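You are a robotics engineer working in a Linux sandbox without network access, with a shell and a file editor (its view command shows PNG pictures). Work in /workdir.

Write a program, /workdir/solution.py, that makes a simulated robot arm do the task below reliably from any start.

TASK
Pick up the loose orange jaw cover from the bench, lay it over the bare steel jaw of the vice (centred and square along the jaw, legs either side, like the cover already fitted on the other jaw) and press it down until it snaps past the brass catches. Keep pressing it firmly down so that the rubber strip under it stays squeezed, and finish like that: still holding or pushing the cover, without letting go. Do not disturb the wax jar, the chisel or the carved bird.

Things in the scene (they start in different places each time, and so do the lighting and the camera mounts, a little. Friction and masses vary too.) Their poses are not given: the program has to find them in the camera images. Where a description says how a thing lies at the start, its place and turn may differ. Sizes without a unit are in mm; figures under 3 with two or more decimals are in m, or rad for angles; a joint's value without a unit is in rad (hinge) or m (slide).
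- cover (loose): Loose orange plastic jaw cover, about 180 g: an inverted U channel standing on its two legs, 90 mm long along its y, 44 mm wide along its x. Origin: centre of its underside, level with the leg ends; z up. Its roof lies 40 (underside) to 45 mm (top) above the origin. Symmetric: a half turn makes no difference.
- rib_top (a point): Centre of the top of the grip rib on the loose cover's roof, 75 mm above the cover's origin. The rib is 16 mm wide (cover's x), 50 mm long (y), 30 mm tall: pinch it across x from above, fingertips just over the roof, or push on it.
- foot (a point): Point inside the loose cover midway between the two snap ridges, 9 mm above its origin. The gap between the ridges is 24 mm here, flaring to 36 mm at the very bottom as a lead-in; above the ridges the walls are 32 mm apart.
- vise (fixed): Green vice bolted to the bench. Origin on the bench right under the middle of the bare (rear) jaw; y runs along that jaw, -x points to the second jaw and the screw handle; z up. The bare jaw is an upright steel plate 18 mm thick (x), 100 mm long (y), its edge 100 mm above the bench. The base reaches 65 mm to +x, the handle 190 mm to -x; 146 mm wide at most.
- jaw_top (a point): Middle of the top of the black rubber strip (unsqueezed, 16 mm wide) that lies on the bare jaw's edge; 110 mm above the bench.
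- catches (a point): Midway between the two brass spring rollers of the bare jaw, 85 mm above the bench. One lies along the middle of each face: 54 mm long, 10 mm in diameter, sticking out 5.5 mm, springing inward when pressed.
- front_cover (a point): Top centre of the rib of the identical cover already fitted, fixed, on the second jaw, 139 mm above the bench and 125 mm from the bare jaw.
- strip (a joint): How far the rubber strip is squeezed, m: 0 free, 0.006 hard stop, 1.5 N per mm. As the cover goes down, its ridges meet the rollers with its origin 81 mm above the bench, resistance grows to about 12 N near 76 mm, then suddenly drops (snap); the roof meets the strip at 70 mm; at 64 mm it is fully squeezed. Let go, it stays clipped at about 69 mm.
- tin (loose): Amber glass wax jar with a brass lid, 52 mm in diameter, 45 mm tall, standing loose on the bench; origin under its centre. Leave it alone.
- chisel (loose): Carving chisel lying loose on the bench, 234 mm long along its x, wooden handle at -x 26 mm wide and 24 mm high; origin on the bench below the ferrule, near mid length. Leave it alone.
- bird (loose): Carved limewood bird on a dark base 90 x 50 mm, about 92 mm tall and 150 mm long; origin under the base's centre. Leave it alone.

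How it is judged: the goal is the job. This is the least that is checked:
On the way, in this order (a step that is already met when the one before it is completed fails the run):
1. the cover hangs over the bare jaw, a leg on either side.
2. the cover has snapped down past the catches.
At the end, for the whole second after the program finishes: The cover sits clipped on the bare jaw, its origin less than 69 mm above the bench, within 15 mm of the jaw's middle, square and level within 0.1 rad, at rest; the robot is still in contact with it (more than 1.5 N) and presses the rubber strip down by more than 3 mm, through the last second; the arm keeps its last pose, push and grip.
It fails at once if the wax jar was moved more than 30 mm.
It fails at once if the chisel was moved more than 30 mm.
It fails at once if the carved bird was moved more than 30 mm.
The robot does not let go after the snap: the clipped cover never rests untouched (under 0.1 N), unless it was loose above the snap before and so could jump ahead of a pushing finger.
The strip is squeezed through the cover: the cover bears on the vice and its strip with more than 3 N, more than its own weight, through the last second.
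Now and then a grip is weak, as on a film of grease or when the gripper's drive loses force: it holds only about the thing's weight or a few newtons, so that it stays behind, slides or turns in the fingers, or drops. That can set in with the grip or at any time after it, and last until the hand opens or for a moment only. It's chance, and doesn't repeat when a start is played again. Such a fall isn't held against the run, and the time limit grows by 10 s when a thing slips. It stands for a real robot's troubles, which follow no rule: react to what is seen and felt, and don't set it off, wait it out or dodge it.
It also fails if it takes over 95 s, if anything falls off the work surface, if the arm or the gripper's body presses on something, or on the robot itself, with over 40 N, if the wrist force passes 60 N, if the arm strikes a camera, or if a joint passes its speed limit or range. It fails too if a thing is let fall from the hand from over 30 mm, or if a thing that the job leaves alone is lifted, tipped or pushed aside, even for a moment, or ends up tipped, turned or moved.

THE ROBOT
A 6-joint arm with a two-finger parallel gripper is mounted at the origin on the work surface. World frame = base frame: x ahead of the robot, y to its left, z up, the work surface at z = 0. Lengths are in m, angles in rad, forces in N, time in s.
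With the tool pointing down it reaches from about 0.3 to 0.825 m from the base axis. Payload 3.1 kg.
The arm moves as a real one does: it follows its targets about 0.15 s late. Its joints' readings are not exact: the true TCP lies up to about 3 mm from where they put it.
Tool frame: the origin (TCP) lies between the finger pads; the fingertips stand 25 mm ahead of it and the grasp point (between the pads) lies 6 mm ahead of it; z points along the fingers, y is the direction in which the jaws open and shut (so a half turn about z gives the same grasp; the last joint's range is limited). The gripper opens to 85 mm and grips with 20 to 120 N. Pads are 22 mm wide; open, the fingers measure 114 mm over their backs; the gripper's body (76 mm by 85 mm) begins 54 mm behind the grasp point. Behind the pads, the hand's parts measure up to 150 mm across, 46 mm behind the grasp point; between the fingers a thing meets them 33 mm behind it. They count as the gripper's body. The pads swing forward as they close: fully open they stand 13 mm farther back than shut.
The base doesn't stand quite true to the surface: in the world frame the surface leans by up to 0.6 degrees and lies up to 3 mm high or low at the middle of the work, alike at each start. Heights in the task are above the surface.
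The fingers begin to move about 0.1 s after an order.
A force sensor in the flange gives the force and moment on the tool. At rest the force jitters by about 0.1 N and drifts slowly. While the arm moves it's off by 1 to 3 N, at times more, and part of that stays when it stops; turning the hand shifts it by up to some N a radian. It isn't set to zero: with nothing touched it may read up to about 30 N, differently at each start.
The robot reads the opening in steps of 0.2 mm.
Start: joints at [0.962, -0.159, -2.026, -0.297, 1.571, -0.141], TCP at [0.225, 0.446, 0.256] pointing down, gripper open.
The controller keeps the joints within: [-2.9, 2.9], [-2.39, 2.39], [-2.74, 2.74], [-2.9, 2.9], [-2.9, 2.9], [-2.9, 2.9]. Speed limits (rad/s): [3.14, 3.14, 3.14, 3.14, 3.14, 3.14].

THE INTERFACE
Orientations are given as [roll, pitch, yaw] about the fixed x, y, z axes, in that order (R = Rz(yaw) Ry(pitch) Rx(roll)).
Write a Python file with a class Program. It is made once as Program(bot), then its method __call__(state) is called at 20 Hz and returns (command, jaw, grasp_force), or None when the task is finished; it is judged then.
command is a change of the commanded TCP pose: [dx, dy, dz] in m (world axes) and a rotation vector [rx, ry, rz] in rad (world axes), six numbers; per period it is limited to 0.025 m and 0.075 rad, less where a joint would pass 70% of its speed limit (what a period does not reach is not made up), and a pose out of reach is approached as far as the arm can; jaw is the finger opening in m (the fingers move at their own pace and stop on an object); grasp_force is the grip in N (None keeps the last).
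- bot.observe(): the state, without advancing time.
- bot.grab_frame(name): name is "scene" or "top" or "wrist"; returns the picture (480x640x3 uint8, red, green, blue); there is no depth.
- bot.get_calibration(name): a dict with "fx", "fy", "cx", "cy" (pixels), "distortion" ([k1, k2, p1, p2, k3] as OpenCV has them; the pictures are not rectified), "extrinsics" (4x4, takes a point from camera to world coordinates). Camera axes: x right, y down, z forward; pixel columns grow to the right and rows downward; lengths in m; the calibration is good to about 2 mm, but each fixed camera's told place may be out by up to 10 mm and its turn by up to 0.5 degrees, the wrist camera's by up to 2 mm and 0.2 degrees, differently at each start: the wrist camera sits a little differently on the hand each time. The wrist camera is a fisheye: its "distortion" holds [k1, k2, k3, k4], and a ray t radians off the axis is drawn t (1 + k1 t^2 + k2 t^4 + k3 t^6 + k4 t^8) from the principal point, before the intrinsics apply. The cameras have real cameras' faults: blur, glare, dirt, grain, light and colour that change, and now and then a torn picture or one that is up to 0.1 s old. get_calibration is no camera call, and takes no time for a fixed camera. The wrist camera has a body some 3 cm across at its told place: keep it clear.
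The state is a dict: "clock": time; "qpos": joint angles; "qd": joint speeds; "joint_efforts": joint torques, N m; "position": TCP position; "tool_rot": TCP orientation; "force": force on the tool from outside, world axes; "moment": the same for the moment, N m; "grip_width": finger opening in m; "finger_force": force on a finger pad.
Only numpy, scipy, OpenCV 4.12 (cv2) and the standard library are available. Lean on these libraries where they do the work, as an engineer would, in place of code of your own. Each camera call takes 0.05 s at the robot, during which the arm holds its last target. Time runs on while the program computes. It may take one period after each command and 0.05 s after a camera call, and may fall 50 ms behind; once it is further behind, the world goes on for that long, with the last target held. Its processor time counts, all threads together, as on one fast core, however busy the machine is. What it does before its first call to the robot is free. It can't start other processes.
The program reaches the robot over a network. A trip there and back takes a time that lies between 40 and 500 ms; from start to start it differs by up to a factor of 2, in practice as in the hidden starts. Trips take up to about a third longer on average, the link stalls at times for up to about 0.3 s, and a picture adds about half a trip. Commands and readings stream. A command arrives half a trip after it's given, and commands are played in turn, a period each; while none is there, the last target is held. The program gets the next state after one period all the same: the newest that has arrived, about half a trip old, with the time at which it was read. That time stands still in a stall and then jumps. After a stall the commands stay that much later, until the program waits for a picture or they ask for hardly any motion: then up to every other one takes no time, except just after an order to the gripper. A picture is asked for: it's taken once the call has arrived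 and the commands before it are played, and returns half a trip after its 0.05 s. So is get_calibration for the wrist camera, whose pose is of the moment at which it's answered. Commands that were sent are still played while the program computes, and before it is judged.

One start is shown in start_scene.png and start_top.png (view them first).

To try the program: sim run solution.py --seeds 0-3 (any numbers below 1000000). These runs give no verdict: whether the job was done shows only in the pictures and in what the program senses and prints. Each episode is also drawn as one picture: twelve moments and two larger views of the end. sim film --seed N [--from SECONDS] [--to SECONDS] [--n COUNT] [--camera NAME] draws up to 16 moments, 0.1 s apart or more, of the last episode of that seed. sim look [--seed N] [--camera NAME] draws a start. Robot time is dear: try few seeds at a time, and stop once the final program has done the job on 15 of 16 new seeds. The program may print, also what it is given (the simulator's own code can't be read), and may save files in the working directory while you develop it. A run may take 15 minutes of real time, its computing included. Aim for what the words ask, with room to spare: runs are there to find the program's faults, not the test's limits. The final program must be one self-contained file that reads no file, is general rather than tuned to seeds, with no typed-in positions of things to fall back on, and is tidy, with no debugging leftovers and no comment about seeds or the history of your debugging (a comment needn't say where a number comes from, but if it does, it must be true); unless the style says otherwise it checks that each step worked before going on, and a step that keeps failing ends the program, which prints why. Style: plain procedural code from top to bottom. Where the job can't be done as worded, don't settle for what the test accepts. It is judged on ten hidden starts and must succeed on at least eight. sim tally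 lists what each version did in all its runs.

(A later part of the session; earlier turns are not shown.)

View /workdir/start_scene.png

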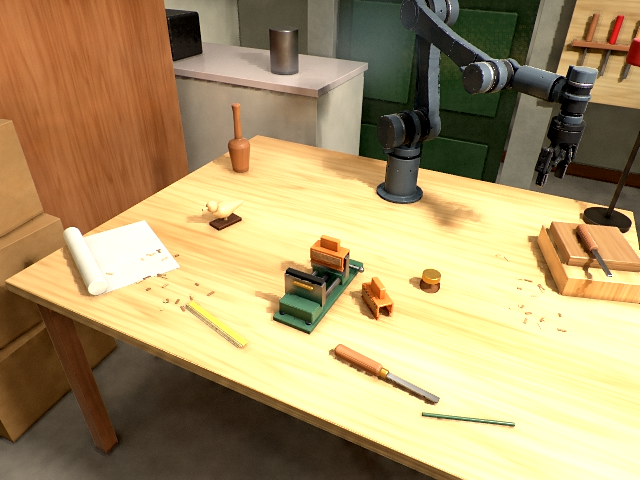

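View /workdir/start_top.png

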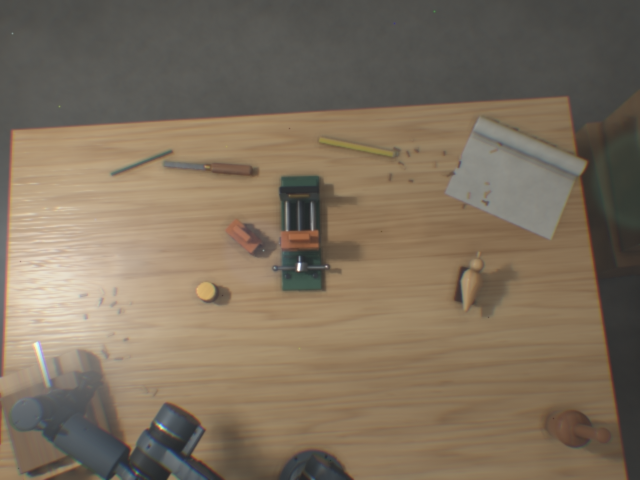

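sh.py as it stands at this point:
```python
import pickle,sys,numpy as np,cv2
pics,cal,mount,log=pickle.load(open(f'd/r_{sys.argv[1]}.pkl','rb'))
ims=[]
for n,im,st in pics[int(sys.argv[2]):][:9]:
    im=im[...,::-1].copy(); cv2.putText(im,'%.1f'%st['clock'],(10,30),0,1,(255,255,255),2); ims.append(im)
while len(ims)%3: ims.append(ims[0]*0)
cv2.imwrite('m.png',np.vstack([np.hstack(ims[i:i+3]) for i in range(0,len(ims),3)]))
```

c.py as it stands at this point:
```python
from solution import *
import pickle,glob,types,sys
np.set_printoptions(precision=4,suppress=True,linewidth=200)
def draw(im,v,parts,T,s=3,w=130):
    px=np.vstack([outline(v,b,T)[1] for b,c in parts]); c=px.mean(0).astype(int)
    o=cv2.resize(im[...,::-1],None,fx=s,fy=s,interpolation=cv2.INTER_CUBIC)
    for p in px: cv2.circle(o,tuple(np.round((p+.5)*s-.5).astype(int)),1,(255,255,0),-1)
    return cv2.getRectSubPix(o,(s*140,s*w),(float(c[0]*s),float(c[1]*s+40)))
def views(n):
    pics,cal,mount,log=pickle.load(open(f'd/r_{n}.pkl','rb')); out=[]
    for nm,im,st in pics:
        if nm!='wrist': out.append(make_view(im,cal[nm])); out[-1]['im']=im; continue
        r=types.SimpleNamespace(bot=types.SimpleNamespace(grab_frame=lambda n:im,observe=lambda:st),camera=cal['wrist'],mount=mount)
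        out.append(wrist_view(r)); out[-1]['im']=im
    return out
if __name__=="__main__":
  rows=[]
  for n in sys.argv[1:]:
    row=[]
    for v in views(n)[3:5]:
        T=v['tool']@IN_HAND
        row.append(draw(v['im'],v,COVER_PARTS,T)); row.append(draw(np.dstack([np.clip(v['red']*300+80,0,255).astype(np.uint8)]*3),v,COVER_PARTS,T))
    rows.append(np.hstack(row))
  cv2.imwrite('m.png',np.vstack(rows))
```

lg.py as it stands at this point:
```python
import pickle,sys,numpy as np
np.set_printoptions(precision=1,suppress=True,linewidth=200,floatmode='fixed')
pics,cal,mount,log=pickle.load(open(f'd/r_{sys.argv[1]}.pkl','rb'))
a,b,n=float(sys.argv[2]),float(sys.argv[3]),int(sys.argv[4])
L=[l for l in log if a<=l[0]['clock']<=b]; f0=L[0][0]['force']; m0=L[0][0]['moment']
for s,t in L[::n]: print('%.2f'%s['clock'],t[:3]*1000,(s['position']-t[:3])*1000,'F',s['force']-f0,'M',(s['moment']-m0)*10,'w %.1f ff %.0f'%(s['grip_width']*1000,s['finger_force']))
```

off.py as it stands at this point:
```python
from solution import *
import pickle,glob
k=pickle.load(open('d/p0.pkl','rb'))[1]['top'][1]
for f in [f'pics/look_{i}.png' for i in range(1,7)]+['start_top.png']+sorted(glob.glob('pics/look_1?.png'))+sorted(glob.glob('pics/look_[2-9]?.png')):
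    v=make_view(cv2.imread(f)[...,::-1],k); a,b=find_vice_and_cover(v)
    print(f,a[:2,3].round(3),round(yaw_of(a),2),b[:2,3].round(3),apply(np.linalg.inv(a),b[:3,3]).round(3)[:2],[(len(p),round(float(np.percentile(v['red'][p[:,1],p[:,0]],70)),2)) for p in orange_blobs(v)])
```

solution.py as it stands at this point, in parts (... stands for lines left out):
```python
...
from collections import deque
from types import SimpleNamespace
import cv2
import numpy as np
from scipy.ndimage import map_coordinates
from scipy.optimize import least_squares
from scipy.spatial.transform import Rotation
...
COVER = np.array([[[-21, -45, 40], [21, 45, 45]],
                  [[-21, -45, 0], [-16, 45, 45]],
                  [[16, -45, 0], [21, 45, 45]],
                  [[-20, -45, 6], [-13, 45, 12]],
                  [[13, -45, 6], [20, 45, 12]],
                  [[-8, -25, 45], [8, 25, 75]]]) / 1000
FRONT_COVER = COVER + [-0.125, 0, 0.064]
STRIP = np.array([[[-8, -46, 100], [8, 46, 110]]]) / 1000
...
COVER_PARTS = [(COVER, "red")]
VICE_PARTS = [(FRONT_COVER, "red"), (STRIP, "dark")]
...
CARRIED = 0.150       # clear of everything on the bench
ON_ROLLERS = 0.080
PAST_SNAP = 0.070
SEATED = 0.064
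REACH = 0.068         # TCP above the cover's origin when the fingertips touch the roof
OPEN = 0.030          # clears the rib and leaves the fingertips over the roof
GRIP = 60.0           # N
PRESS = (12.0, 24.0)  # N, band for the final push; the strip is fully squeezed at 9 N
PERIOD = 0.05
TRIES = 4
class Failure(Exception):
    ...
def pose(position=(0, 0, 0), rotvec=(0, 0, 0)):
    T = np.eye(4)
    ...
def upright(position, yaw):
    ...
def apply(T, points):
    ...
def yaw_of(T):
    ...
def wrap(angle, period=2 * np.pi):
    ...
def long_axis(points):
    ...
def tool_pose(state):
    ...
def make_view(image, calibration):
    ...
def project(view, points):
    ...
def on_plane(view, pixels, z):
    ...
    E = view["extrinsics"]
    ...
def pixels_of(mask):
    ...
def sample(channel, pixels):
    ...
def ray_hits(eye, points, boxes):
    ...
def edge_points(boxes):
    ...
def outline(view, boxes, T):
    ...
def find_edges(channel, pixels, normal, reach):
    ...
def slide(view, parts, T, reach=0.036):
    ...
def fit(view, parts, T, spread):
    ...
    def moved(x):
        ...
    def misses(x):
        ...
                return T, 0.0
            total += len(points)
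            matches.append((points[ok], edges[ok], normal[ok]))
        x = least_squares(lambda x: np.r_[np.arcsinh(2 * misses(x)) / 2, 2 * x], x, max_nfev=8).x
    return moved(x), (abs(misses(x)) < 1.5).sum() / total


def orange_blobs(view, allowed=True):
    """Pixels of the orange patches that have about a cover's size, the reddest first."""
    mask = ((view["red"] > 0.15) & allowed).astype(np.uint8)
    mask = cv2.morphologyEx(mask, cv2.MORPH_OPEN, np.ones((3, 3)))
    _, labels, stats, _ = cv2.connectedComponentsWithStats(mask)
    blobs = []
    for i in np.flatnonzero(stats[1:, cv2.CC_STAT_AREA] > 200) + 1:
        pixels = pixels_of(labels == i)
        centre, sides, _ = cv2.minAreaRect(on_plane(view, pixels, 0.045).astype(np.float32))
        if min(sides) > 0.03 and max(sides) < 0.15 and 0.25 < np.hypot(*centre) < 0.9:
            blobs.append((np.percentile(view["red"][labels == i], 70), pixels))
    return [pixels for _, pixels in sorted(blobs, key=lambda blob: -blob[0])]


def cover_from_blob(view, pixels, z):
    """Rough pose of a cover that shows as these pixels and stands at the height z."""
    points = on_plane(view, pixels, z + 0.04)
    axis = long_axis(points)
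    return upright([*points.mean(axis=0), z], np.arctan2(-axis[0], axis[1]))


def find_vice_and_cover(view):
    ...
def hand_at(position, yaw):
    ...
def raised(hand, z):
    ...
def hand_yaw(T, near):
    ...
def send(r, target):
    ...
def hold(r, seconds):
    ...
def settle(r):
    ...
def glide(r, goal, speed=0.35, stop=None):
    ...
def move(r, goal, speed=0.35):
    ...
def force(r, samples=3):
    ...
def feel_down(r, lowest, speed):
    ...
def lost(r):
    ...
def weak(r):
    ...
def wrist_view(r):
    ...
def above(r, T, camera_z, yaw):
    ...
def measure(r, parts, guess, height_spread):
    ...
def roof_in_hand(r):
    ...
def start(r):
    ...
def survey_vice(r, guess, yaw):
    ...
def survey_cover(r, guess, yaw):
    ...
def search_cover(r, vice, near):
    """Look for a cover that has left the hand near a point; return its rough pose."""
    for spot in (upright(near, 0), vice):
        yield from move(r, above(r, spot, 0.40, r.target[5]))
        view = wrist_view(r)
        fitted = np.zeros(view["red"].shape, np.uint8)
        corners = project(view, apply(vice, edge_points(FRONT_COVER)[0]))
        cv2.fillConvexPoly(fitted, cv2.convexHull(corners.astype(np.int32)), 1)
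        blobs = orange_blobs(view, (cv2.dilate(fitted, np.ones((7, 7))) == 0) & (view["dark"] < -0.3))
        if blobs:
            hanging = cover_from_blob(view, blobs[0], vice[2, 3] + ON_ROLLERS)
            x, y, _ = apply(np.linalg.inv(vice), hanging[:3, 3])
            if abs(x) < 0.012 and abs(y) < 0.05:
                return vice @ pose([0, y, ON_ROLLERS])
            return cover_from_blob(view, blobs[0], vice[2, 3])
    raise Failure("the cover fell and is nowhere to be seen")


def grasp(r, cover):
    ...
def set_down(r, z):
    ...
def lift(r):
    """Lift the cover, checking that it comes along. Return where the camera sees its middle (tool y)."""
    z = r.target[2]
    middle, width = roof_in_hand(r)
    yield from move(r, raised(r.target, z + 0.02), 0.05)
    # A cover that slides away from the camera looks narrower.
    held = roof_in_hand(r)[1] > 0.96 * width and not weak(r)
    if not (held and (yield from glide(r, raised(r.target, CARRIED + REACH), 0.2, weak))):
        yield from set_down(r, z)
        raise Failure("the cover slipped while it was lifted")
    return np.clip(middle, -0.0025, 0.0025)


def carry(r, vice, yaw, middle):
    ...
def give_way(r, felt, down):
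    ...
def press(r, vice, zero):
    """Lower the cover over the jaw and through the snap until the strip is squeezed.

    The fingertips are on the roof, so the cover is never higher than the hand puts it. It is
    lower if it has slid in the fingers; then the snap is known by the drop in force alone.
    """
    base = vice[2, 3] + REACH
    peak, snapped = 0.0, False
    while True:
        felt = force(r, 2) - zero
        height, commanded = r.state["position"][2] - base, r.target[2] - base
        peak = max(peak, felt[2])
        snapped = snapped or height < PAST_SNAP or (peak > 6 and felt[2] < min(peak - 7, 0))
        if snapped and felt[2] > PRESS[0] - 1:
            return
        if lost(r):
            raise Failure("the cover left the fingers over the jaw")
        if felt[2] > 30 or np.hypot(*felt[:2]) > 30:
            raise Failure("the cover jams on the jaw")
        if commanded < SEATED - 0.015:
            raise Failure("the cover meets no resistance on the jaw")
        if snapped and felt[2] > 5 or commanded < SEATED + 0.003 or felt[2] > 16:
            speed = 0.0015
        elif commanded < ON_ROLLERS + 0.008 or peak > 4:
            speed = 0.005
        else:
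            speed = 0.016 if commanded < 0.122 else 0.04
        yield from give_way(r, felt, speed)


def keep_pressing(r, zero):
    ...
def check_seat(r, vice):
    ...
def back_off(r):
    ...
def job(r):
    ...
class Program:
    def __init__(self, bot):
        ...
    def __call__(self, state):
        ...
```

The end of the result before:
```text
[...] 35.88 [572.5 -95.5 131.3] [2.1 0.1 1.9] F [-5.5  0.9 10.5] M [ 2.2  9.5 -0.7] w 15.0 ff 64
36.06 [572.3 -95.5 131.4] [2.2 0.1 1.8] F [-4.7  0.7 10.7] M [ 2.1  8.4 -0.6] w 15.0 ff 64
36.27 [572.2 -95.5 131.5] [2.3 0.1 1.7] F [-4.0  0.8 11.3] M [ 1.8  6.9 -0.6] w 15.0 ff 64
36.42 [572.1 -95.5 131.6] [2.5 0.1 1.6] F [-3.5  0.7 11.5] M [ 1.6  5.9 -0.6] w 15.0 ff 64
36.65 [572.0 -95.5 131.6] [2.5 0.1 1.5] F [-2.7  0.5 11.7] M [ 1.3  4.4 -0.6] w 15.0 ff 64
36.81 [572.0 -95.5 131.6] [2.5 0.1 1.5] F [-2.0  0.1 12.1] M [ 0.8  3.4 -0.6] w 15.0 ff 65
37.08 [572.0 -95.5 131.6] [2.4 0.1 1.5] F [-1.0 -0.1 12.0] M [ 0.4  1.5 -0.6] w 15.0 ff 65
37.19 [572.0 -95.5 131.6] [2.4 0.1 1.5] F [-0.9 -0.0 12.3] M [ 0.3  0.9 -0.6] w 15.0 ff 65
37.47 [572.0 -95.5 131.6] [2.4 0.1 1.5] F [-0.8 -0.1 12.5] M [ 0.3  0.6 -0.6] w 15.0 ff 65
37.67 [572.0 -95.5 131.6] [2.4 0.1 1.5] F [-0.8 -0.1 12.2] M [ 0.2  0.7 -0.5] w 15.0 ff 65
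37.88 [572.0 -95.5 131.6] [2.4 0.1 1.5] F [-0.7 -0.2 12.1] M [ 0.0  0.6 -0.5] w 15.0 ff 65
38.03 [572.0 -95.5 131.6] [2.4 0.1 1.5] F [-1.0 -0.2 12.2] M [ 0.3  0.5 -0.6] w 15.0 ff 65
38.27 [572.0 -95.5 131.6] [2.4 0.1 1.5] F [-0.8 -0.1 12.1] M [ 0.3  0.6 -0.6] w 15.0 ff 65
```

```bash
cd /workdir; sed -i 's/> 0.96 \* width/> 0.94 * width/; s/felt\[2\] < min(peak - 7, 0))/felt[2] < min(peak - 7, 1.5))/' solution.py; cat solution.py wrap.py > dev.py; sim run dev.py --seeds 6-13
```

```text
seed 6: ran (55.98 s, 0.27 s of it while the program computed)
  peaks (forces smoothed over 0.04 s; joint_speed as a share of its limit): {'wrist_N': 19.11, 'joint_speed': 0.29}
  printed:
     fit 2 [ 0.6194 -0.1124  0.0027] d [-0.0013 -0.0003  0.0027] [-0.0005  0.001  -0.0048] q 0.87
     fit 1 [0.5339 0.3541 0.0027] d [-0.0003  0.     -0.    ] [ 0.0001 -0.     -0.031 ] q 0.94
    17.5 s, try 1: the grip on the rib is not firm
     fit 1 [0.5351 0.3536 0.0027] d [-0.0006 -0.0005 -0.    ] [ 0.0001 -0.     -0.0252] q 0.89
     fit 1 [ 0.6192 -0.1109  0.0667] d [-0.0003  0.0015  0.    ] [-0.0016  0.     -0.0069] q 0.91
    Cover clipped 62.7 mm above the bench, 1.5 mm and 0.007 rad off the jaw's middle, pressed with 18.7 N (7.6 N sideways).
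    log 77860
seed 7: ran (39.93 s, 0.25 s of it while the program computed)
  peaks (forces smoothed over 0.04 s; joint_speed as a share of its limit): {'wrist_N': 19.96, 'joint_speed': 0.31}
  printed:
     fit 2 [ 0.6337 -0.0446  0.0011] d [ 0.0012 -0.0019  0.0011] [-0.0001  0.0009 -0.0119] q 0.96
     fit 1 [0.616  0.3479 0.0011] d [ 0.001   0.0012 -0.    ] [ 0.      0.0001 -0.0354] q 1.00
     fit 1 [ 0.6338 -0.045   0.0654] d [ 0.0001 -0.0004  0.0003] [-0.001   0.0013 -0.001 ] q 0.90
    Cover clipped 64.0 mm above the bench, -0.4 mm and 0.002 rad off the jaw's middle, pressed with 20.5 N (7.0 N sideways).
    log 42699
seed 8: ran (55.34 s, 0.42 s of it while the program computed)
  peaks (forces smoothed over 0.04 s; joint_speed as a share of its limit): {'wrist_N': 16.06, 'joint_speed': 0.58}
  printed:
     fit 2 [ 0.6342 -0.0424  0.001 ] d [-0.0002  0.0002  0.001 ] [ 0.0001  0.0009 -0.0092] q 0.98
     fit 1 [0.2381 0.5386 0.001 ] d [ 0. -0.  0.] [0. 0. 0.] q 0.00
     fit 1 [0.2381 0.5386 0.001 ] d [ 0. -0.  0.] [0. 0. 0.] q 0.00
    10.5 s, try 1: the cover is not seen standing on its legs
     fit 1 [0.3788 0.2507 0.001 ] d [-0.0017 -0.0013  0.    ] [-0.     -0.      0.1618] q 0.08
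     fit 1 [0.3646 0.1829 0.001 ] d [ 0.005  -0.0037  0.    ] [0.     0.     0.3117] q 0.09
    18.2 s, try 2: the cover is not seen standing on its legs
     fit 1 [0.3786 0.2145 0.001 ] d [-0.0006 -0.0017 -0.    ] [ 0.0001 -0.     -0.0167] q 0.95
     fit 1 [ 0.6349 -0.0436  0.0652] d [ 0.0005 -0.0014  0.0002] [-0.002  -0.     -0.0011] q 0.86
    Cover clipped 64.2 mm above the bench, -1.4 mm and 0.002 rad off the jaw's middle, pressed with 16.2 N (6.9 N sideways).
    log 03786
seed 9: ran (36.12 s, 0.17 s of it while the program computed)
  peaks (forces smoothed over 0.04 s; joint_speed as a share of its limit): {'wrist_N': 16.64, 'joint_speed': 0.33}
  printed:
     fit 2 [ 0.5527 -0.1574 -0.0004] d [-0.0013  0.0008 -0.0004] [-0.0006  0.0005  0.007 ] q 0.91
     fit 1 [ 0.5     0.3065 -0.0004] d [-0.0008  0.0005 -0.    ] [ 0.0001 -0.0001 -0.0444] q 1.00
     fit 1 [ 0.5534 -0.1566  0.0638] d [0.0007 0.0007 0.0002] [-0.0011  0.0007 -0.0209] q 0.96
    Cover clipped 65.9 mm above the bench, 0.7 mm and 0.021 rad off the jaw's middle, pressed with 17.7 N (6.1 N sideways).
    log 78579
seed 10: ran (39.58 s, 0.18 s of it while the program computed)
  peaks (forces smoothed over 0.04 s; joint_speed as a share of its limit): {'wrist_N': 20.92, 'joint_speed': 0.28}
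  printed:
     fit 2 [ 0.6165 -0.0965 -0.0003] d [-0.001  -0.001  -0.0003] [-0.0002  0.0001 -0.0047] q 0.94
     fit 1 [ 0.5696  0.2435 -0.0003] d [-0.     -0.0005 -0.    ] [0.0001 0.     0.0786] q 0.96
     fit 1 [ 0.6175 -0.0949  0.0638] d [0.0007 0.0018 0.0001] [-0.001   0.0003 -0.0107] q 0.84
    Cover clipped 65.6 mm above the bench, 1.8 mm and 0.011 rad off the jaw's middle, pressed with 22.8 N (6.2 N sideways).
    log 52226
seed 11: ran (41.57 s, 0.27 s of it while the program computed)
  peaks (forces smoothed over 0.04 s; joint_speed as a share of its limit): {'wrist_N': 19.37, 'joint_speed': 0.28}
  printed:
     fit 2 [ 0.5917 -0.0996 -0.0009] d [ 0.0005 -0.0018 -0.0009] [-0.0004 -0.0011 -0.007 ] q 0.96
     fit 1 [ 0.4262  0.2921 -0.001 ] d [ 0.0003  0.0003 -0.    ] [ 0.      0.     -0.0478] q 1.00
     fit 1 [ 0.5935 -0.098   0.0631] d [0.0013 0.002  0.    ] [-0.0014  0.0001 -0.0084] q 0.96
    Cover clipped 66.2 mm above the bench, 2.0 mm and 0.009 rad off the jaw's middle, pressed with 20.4 N (6.4 N sideways).
    log 18876
seed 12: ran (41.44 s, 0.18 s of it while the program computed)
  peaks (forces smoothed over 0.04 s; joint_speed as a share of its limit): {'wrist_N': 17.08, 'joint_speed': 0.26}
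  printed:
     fit 2 [ 0.6677 -0.1061 -0.0003] d [ 0.0009 -0.0004 -0.0003] [-0.0003  0.0005 -0.0039] q 0.95
     fit 1 [ 0.5573  0.3594 -0.0003] d [-0.0003  0.0015  0.    ] [ 0.0001  0.     -0.0313] q 0.97
     fit 1 [ 0.669  -0.1054  0.0639] d [0.0012 0.0009 0.0002] [-0.0015  0.0007 -0.0143] q 0.79
    Cover clipped 65.8 mm above the bench, 0.9 mm and 0.014 rad off the jaw's middle, pressed with 18.1 N (7.4 N sideways).
    log 65077
seed 13: ran (39.04 s, 0.18 s of it while the program computed)
  peaks (forces smoothed over 0.04 s; joint_speed as a share of its limit): {'wrist_N': 18.67, 'joint_speed': 0.3}
  printed:
     fit 2 [ 0.5596 -0.1144 -0.001 ] d [-0.0006  0.0011 -0.001 ] [-0.0003 -0.0001  0.0041] q 0.95
     fit 1 [ 0.5157  0.3228 -0.001 ] d [0.     0.0005 0.    ] [-0.     -0.     -0.0444] q 0.98
     fit 1 [ 0.5607 -0.1138  0.0632] d [0.001  0.0007 0.0002] [-0.0017  0.0008 -0.0264] q 0.95
    Cover clipped 66.3 mm above the bench, 0.7 mm and 0.027 rad off the jaw's middle, pressed with 19.5 N (7.8 N sideways).
    log 40531
seed 6 drawn, picture: /workdir/pics/film_18_6.png
seed 7 drawn, picture: /workdir/pics/film_18_7.png
seed 8 drawn, picture: /workdir/pics/film_18_8.png
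seed 9 drawn, picture: /workdir/pics/film_18_9.png
seed 10 drawn, picture: /workdir/pics/film_18_10.png
seed 11 drawn, picture: /workdir/pics/film_18_11.png
seed 12 drawn, picture: /workdir/pics/film_18_12.png
seed 13 drawn, picture: /workdir/pics/film_18_13.png
8 run
```

```bash
cd /workdir; python3 sh.py 03786 0; cat > f.py <<'E'
from c import *
for v in views('03786')[:6]:
    print([(len(p),p.mean(0).round(),round(float(np.percentile(v['red'][p[:,1],p[:,0]],70)),2),v['dark'][p[:,1],p[:,0]].mean()) for p in orange_blobs(v)])
o=[]
for v in views('03786')[:6]: o.append(np.clip(v['red']*300+80,0,255).astype(np.uint8))
cv2.imwrite('m0.png',np.hstack([o[0],o[4]]))
E
python3 f.py; python3 lg.py 77860 15.5 19 3
```

View /workdir/m.png

View /workdir/m0.png

```text
[(324, array([ 69., 396.]), 0.32, np.float32(-0.3661461)), (711, array([318., 271.]), 0.31, np.float32(-0.8060342)), (671, array([201., 326.]), 0.28, np.float32(-0.80942243))]
[(3884, array([457., 178.]), 0.26, np.float32(-0.80486625))]
[(1091, array([533., 105.]), 0.24, np.float32(-1.0455767)), (216, array([511.,  22.]), 0.21, np.float32(-0.8743713))]
[(1132, array([532., 105.]), 0.24, np.float32(-1.0470397)), (222, array([512.,  22.]), 0.21, np.float32(-0.87606716))]
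[(1309, array([484.,  74.]), 0.28, np.float32(-0.92189914)), (238, array([471.,   8.]), 0.24, np.float32(-0.7864419))]
[(3579, array([312., 155.]), 0.26, np.float32(-0.8366024))]
15.53 [533.9 354.1  66.7] [0.7 0.7 2.2] F [0.0 0.0 0.0] M [0.0 0.0 0.0] w 30.1 ff 0
15.66 [533.9 354.1  66.3] [0.3 0.5 1.8] F [-0.3  0.5 -0.2] M [ 0.1  0.0 -0.1] w 30.1 ff 0
15.78 [533.9 354.1  65.8] [0.4 0.6 2.0] F [ 0.1  0.7 -0.6] M [ 0.3  0.1 -0.0] w 30.1 ff 0
15.99 [533.9 354.1  65.4] [0.5 0.6 2.0] F [ 0.1  0.4 -0.8] M [0.3 0.1 0.1] w 30.1 ff 0
16.12 [533.9 354.1  64.9] [0.6 0.7 2.2] F [-0.5 -0.0  0.6] M [-0.3  1.1  0.1] w 30.1 ff 0
16.28 [533.9 354.1  64.5] [0.8 0.8 2.6] F [-1.0 -0.5  2.4] M [-1.0  1.9 -0.0] w 30.1 ff 1
16.43 [533.9 354.1  69.1] [ 1.0  1.0 -2.0] F [-1.3 -0.9  4.5] M [-1.2  3.5  0.2] w 30.1 ff 3
16.58 [533.9 354.1  69.1] [ 1.2  1.1 -2.1] F [-2.2 -0.6  6.4] M [-1.6  4.6  0.1] w 30.1 ff 3
16.74 [533.9 354.1  69.1] [ 1.4  1.2 -2.1] F [-2.2 -1.5  7.9] M [-2.1  5.4  0.1] w 30.1 ff 4
16.88 [533.9 354.1  69.1] [ 1.6  1.3 -2.1] F [-2.6 -1.1  8.9] M [-2.3  6.2 -0.0] w 30.1 ff 5
16.99 [533.9 354.1  69.1] [ 1.6  1.4 -2.1] F [-2.2 -1.4  9.0] M [-2.2  5.8 -0.1] w 30.1 ff 5
17.05 [533.9 354.1  69.1] [ 1.5  1.8 -1.9] F [-2.7  0.9 10.3] M [0.9 6.1 0.2] w 26.5 ff 6
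17.32 [533.9 354.1  69.1] [ 1.9  0.9 -1.4] F [1.1 1.4 8.3] M [ 1.8 -2.9  0.0] w 15.9 ff 13
17.42 [533.9 354.1  69.1] [ 1.9  0.9 -1.4] F [0.7 0.9 8.5] M [ 1.4 -1.5 -0.0] w 15.9 ff 9
17.62 [533.9 354.1  69.1] [ 1.9  0.9 -1.4] F [0.6 1.4 8.5] M [ 1.3 -1.4  0.1] w 15.9 ff 8
17.77 [533.9 354.1  69.1] [ 1.9  0.9 -1.4] F [0.8 1.3 8.9] M [ 1.1 -1.5  0.0] w 15.9 ff 8
17.93 [533.9 354.1  69.1] [ 1.9  0.8 -1.4] F [0.2 0.8 7.8] M [ 1.2 -1.9  0.0] w 17.2 ff 5
18.06 [533.9 354.1  69.1] [ 2.0 -0.2 -2.0] F [0.6 1.3 5.1] M [ 2.2 -2.1 -0.3] w 29.9 ff 3
18.21 [533.9 354.1  69.1] [ 2.0 -0.2 -2.0] F [0.7 1.1 5.0] M [ 1.9 -2.3 -0.3] w 29.9 ff 3
18.38 [533.9 354.1  72.7] [ 2.0 -0.2 -5.7] F [0.4 1.1 5.0] M [ 2.0 -2.2 -0.3] w 29.9 ff 3
18.49 [533.9 354.1  90.9] [  2.0  -0.2 -23.9] F [0.6 1.3 5.0] M [ 2.0 -2.1 -0.3] w 29.9 ff 3
18.68 [533.9 354.1 120.5] [  2.0  -0.2 -53.5] F [0.4 1.4 5.3] M [ 2.0 -2.2 -0.2] w 29.9 ff 3
18.83 [533.9 354.1 155.2] [  0.7  -0.9 -88.0] F [0.2 0.9 0.2] M [ 1.0 -1.4 -0.2] w 30.1 ff 1
18.99 [533.9 354.1 187.3] [  -2.2   -2.3 -108.2] F [-0.9  0.2 -1.9] M [ 0.7  0.5 -0.2] w 30.1 ff 0
```

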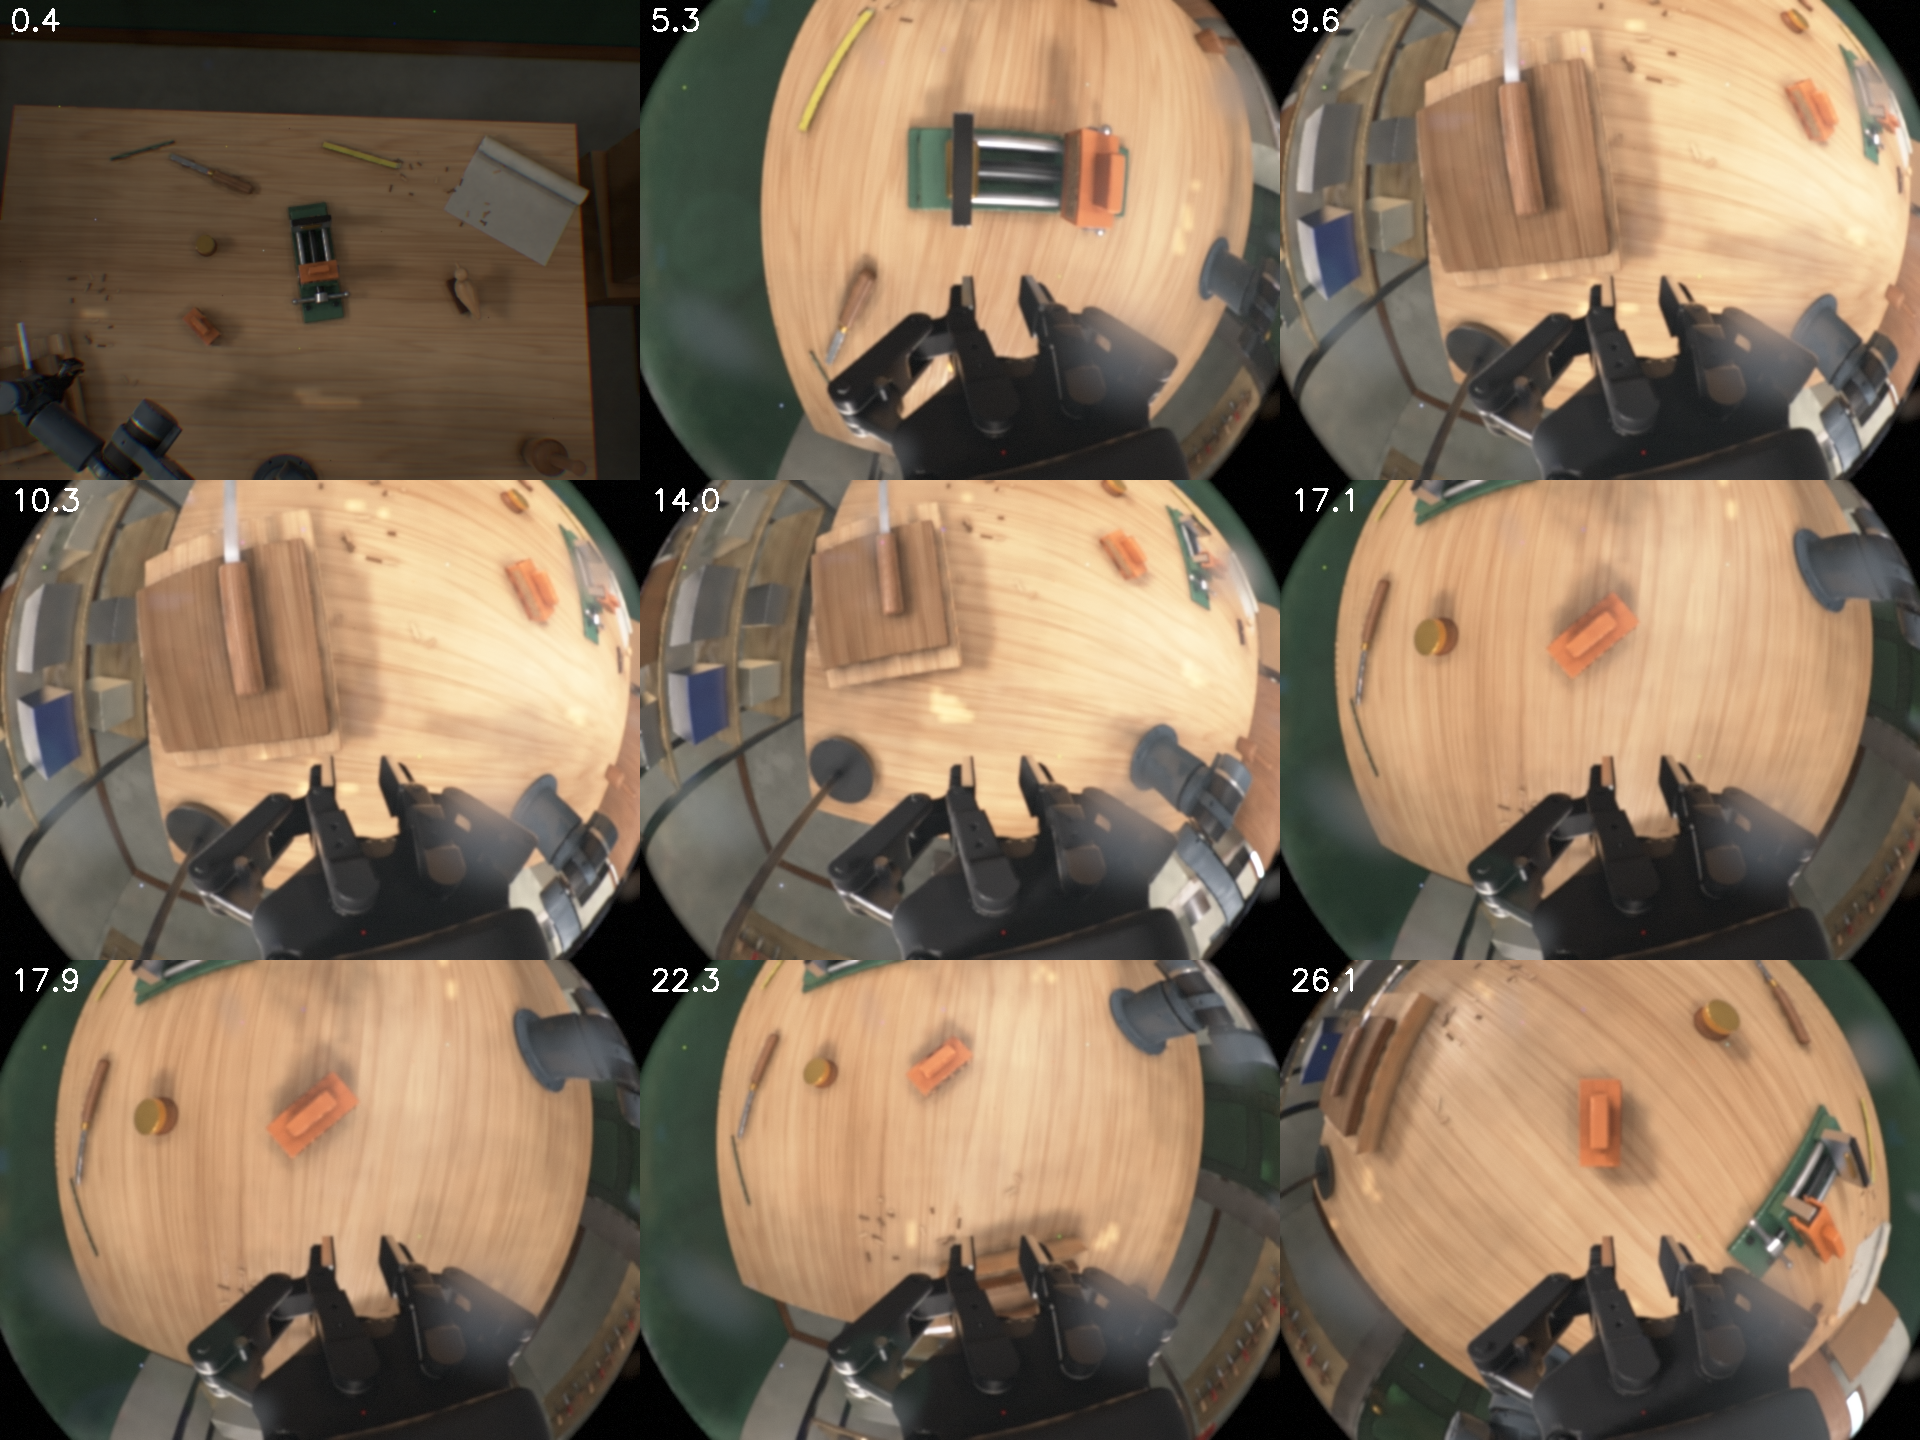

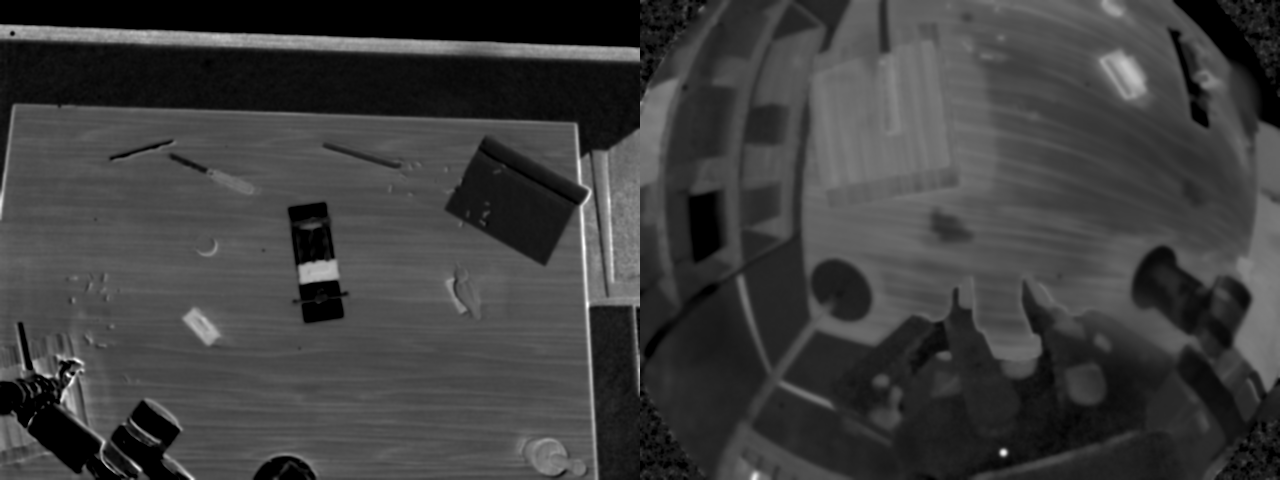

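```bash
cd /workdir; python3 - <<'E'
s=open('solution.py').read()
a=s.index("def orange_blobs"); b=s.index("def cover_from_blob")
s=s[:a]+'''def orange_blobs(view, allowed=True):
    """Pixels of the patches that could be a cover, the likeliest (red, bright, large enough) first."""
    mask = ((view["red"] > 0.13) & (view["dark"] < -0.3) & allowed).astype(np.uint8)
    mask = cv2.morphologyEx(mask, cv2.MORPH_OPEN, np.ones((3, 3)))
    _, labels, stats, _ = cv2.connectedComponentsWithStats(mask)
    blobs = []
    for i in np.flatnonzero(stats[1:, cv2.CC_STAT_AREA] > 200) + 1:
        patch = labels == i
        centre, sides, _ = cv2.minAreaRect(on_plane(view, pixels_of(patch), 0.045).astype(np.float32))
        if min(sides) > 0.025 and max(sides) < 0.16 and 0.25 < np.hypot(*centre) < 0.9:
            colour = np.percentile(view["red"][patch] * np.minimum(-view["dark"][patch], 1), 70)
            blobs.append((colour * min(1, min(sides) / 0.04), pixels_of(patch)))
    return [pixels for _, pixels in sorted(blobs, key=lambda blob: -blob[0])]


'''+s[b:]
s=s.replace('''(cv2.dilate(fitted, np.ones((7, 7))) == 0) & (view["dark"] < -0.3))''','''cv2.dilate(fitted, np.ones((7, 7))) == 0)''')
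open('solution.py','w').write(s)
E
for s in $(seq 100 139); do sim look --seed $s --camera top; done | tail -1; cat > off.py <<'E'
from solution import *
import pickle,glob,re
k=pickle.load(open('d/p0.pkl','rb'))[1]['top'][1]
ims=[(f,cv2.imread(f)[...,::-1]) for f in [f'pics/look_{i}.png' for i in range(1,7)]+['start_top.png']+sorted(glob.glob('pics/look_*.png'),key=lambda f:int(re.findall(r'\d+',f)[0]))[8:]]
ims+=[(f,pickle.load(open(f,'rb'))[0][0][1]) for f in sorted(glob.glob('d/r_*'))]
T=[]
for f,im in ims:
    v=make_view(im,k); a,b=find_vice_and_cover(v)
    print(f,a[:2,3].round(2),round(yaw_of(a),2),apply(np.linalg.inv(a),b[:3,3]).round(2)[:2],[(len(p),round(float(np.percentile(v['red'][p[:,1],p[:,0]]*-v['dark'][p[:,1],p[:,0]],70)),2)) for p in orange_blobs(v)])
    o=im[...,::-1].copy()
    for M,B in ((a,FRONT_COVER),(a,STRIP),(b,COVER[:1])):
        cv2.polylines(o,[cv2.convexHull(project(v,apply(M,edge_points(B)[0])).astype(np.int32))],1,(255,255,0),1)
    T.append(o[140:380,110:410])
T=T[7:47]
cv2.imwrite('m.png',np.vstack([np.hstack(T[i:i+8]) for i in range(0,40,8)]))
E
python3 off.py
```

View /workdir/m.png

```text
picture: /workdir/pics/look_48.png
pics/look_1.png [0.53 0.09] 0.27 [0.16 0.09] [(684, 0.25), (747, 0.23), (922, 0.1)]
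pics/look_2.png [ 0.69 -0.06] -0.2 [-0.23  0.2 ] [(724, 0.27), (720, 0.24), (836, 0.11)]
pics/look_3.png [ 0.65 -0.1 ] -0.02 [0.01 0.29] [(713, 0.27), (726, 0.24), (475, 0.09)]
pics/look_4.png [ 0.67 -0.  ] -0.35 [-0.07  0.23] [(707, 0.31), (726, 0.28), (333, 0.12)]
pics/look_5.png [ 0.57 -0.08] -0.08 [-0.1   0.26] [(742, 0.3), (782, 0.3), (709, 0.09)]
pics/look_6.png [ 0.6 -0.1] -0.13 [-0.12  0.46] [(754, 0.29), (742, 0.25), (1024, 0.1)]
start_top.png [0.71 0.01] -0.01 [-0.1   0.15] [(675, 0.21), (446, 0.2)]
pics/look_9.png [ 0.62 -0.15] -0.3 [-0.22  0.44] [(707, 0.36), (755, 0.33), (734, 0.09)]
pics/look_10.png [ 0.61 -0.11] 0.0 [0.05 0.44] [(748, 0.3), (779, 0.29), (739, 0.1)]
pics/look_11.png [ 0.59 -0.05] -0.13 [-0.08  0.2 ] [(673, 0.28), (722, 0.28), (957, 0.11)]
pics/look_12.png [ 0.62 -0.12] 0.18 [-0.07  0.38] [(711, 0.24), (726, 0.21), (435, 0.14), (951, 0.09)]
pics/look_13.png [0.7  0.03] -0.25 [-0.3   0.13] [(757, 0.31), (865, 0.3), (1389, 0.13), (414, 0.14)]
pics/look_14.png [ 0.63 -0.04] -0.07 [-0.01  0.26] [(709, 0.27), (732, 0.27)]
pics/look_15.png [ 0.59 -0.06] -0.09 [-0.26  0.32] [(761, 0.27), (785, 0.27), (679, 0.09)]
pics/look_16.png [ 0.68 -0.08] 0.1 [-0.04  0.35] [(691, 0.3), (708, 0.27), (1385, 0.11)]
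pics/look_17.png [ 0.58 -0.11] -0.17 [-0.02  0.33] [(657, 0.25), (758, 0.24), (306, 0.13), (252, 0.09)]
pics/look_18.png [ 0.7  -0.08] -0.16 [-0.34  0.38] [(845, 0.25), (757, 0.21), (572, 0.07)]
pics/look_19.png [ 0.7 -0. ] -0.05 [-0.25  0.28] [(752, 0.27), (1097, 0.23)]
pics/look_20.png [ 0.64 -0.2 ] 0.08 [-0.16  0.54] [(715, 0.3), (744, 0.26), (1120, 0.12), (327, 0.11)]
pics/look_21.png [ 0.55 -0.05] -0.33 [-0.16  0.3 ] [(722, 0.26), (741, 0.26), (262, 0.1)]
pics/look_22.png [ 0.61 -0.24] -0.04 [0.02 0.5 ] [(734, 0.33), (667, 0.28), (788, 0.13)]
pics/look_23.png [ 0.72 -0.04] 0.07 [-0.24  0.21] [(874, 0.31), (816, 0.29), (1018, 0.1)]
pics/look_24.png [ 0.66 -0.16] 0.16 [-0.1   0.32] [(758, 0.31), (658, 0.29), (603, 0.12)]
pics/look_25.png [ 0.59 -0.08] 0.25 [-0.01  0.32] [(733, 0.27), (658, 0.25), (589, 0.1)]
pics/look_26.png [ 0.62 -0.03] -0.09 [0.  0.3] [(706, 0.29), (724, 0.29), (426, 0.11)]
pics/look_27.png [ 0.58 -0.01] -0.17 [-0.06  0.3 ] [(671, 0.27), (714, 0.27), (757, 0.12)]
pics/look_28.png [ 0.59 -0.04] -0.24 [-0.14  0.27] [(739, 0.32), (736, 0.31), (1360, 0.1)]
pics/look_29.png [ 0.52 -0.23] 0.07 [-0.02  0.54] [(657, 0.23), (620, 0.16), (427, 0.09)]
pics/look_30.png [ 0.51 -0.16] 0.03 [0.13 0.41] [(758, 0.32), (833, 0.28), (1102, 0.11), (320, 0.1)]
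pics/look_31.png [ 0.66 -0.18] -0.18 [-0.18  0.35] [(747, 0.3), (650, 0.26), (776, 0.1)]
Traceback (most recent call last):
  File "/workdir/off.py", line 8, in <module>
    v=make_view(im,k); a,b=find_vice_and_cover(v)
                       ^^^
TypeError: cannot unpack non-iterable NoneType object
```

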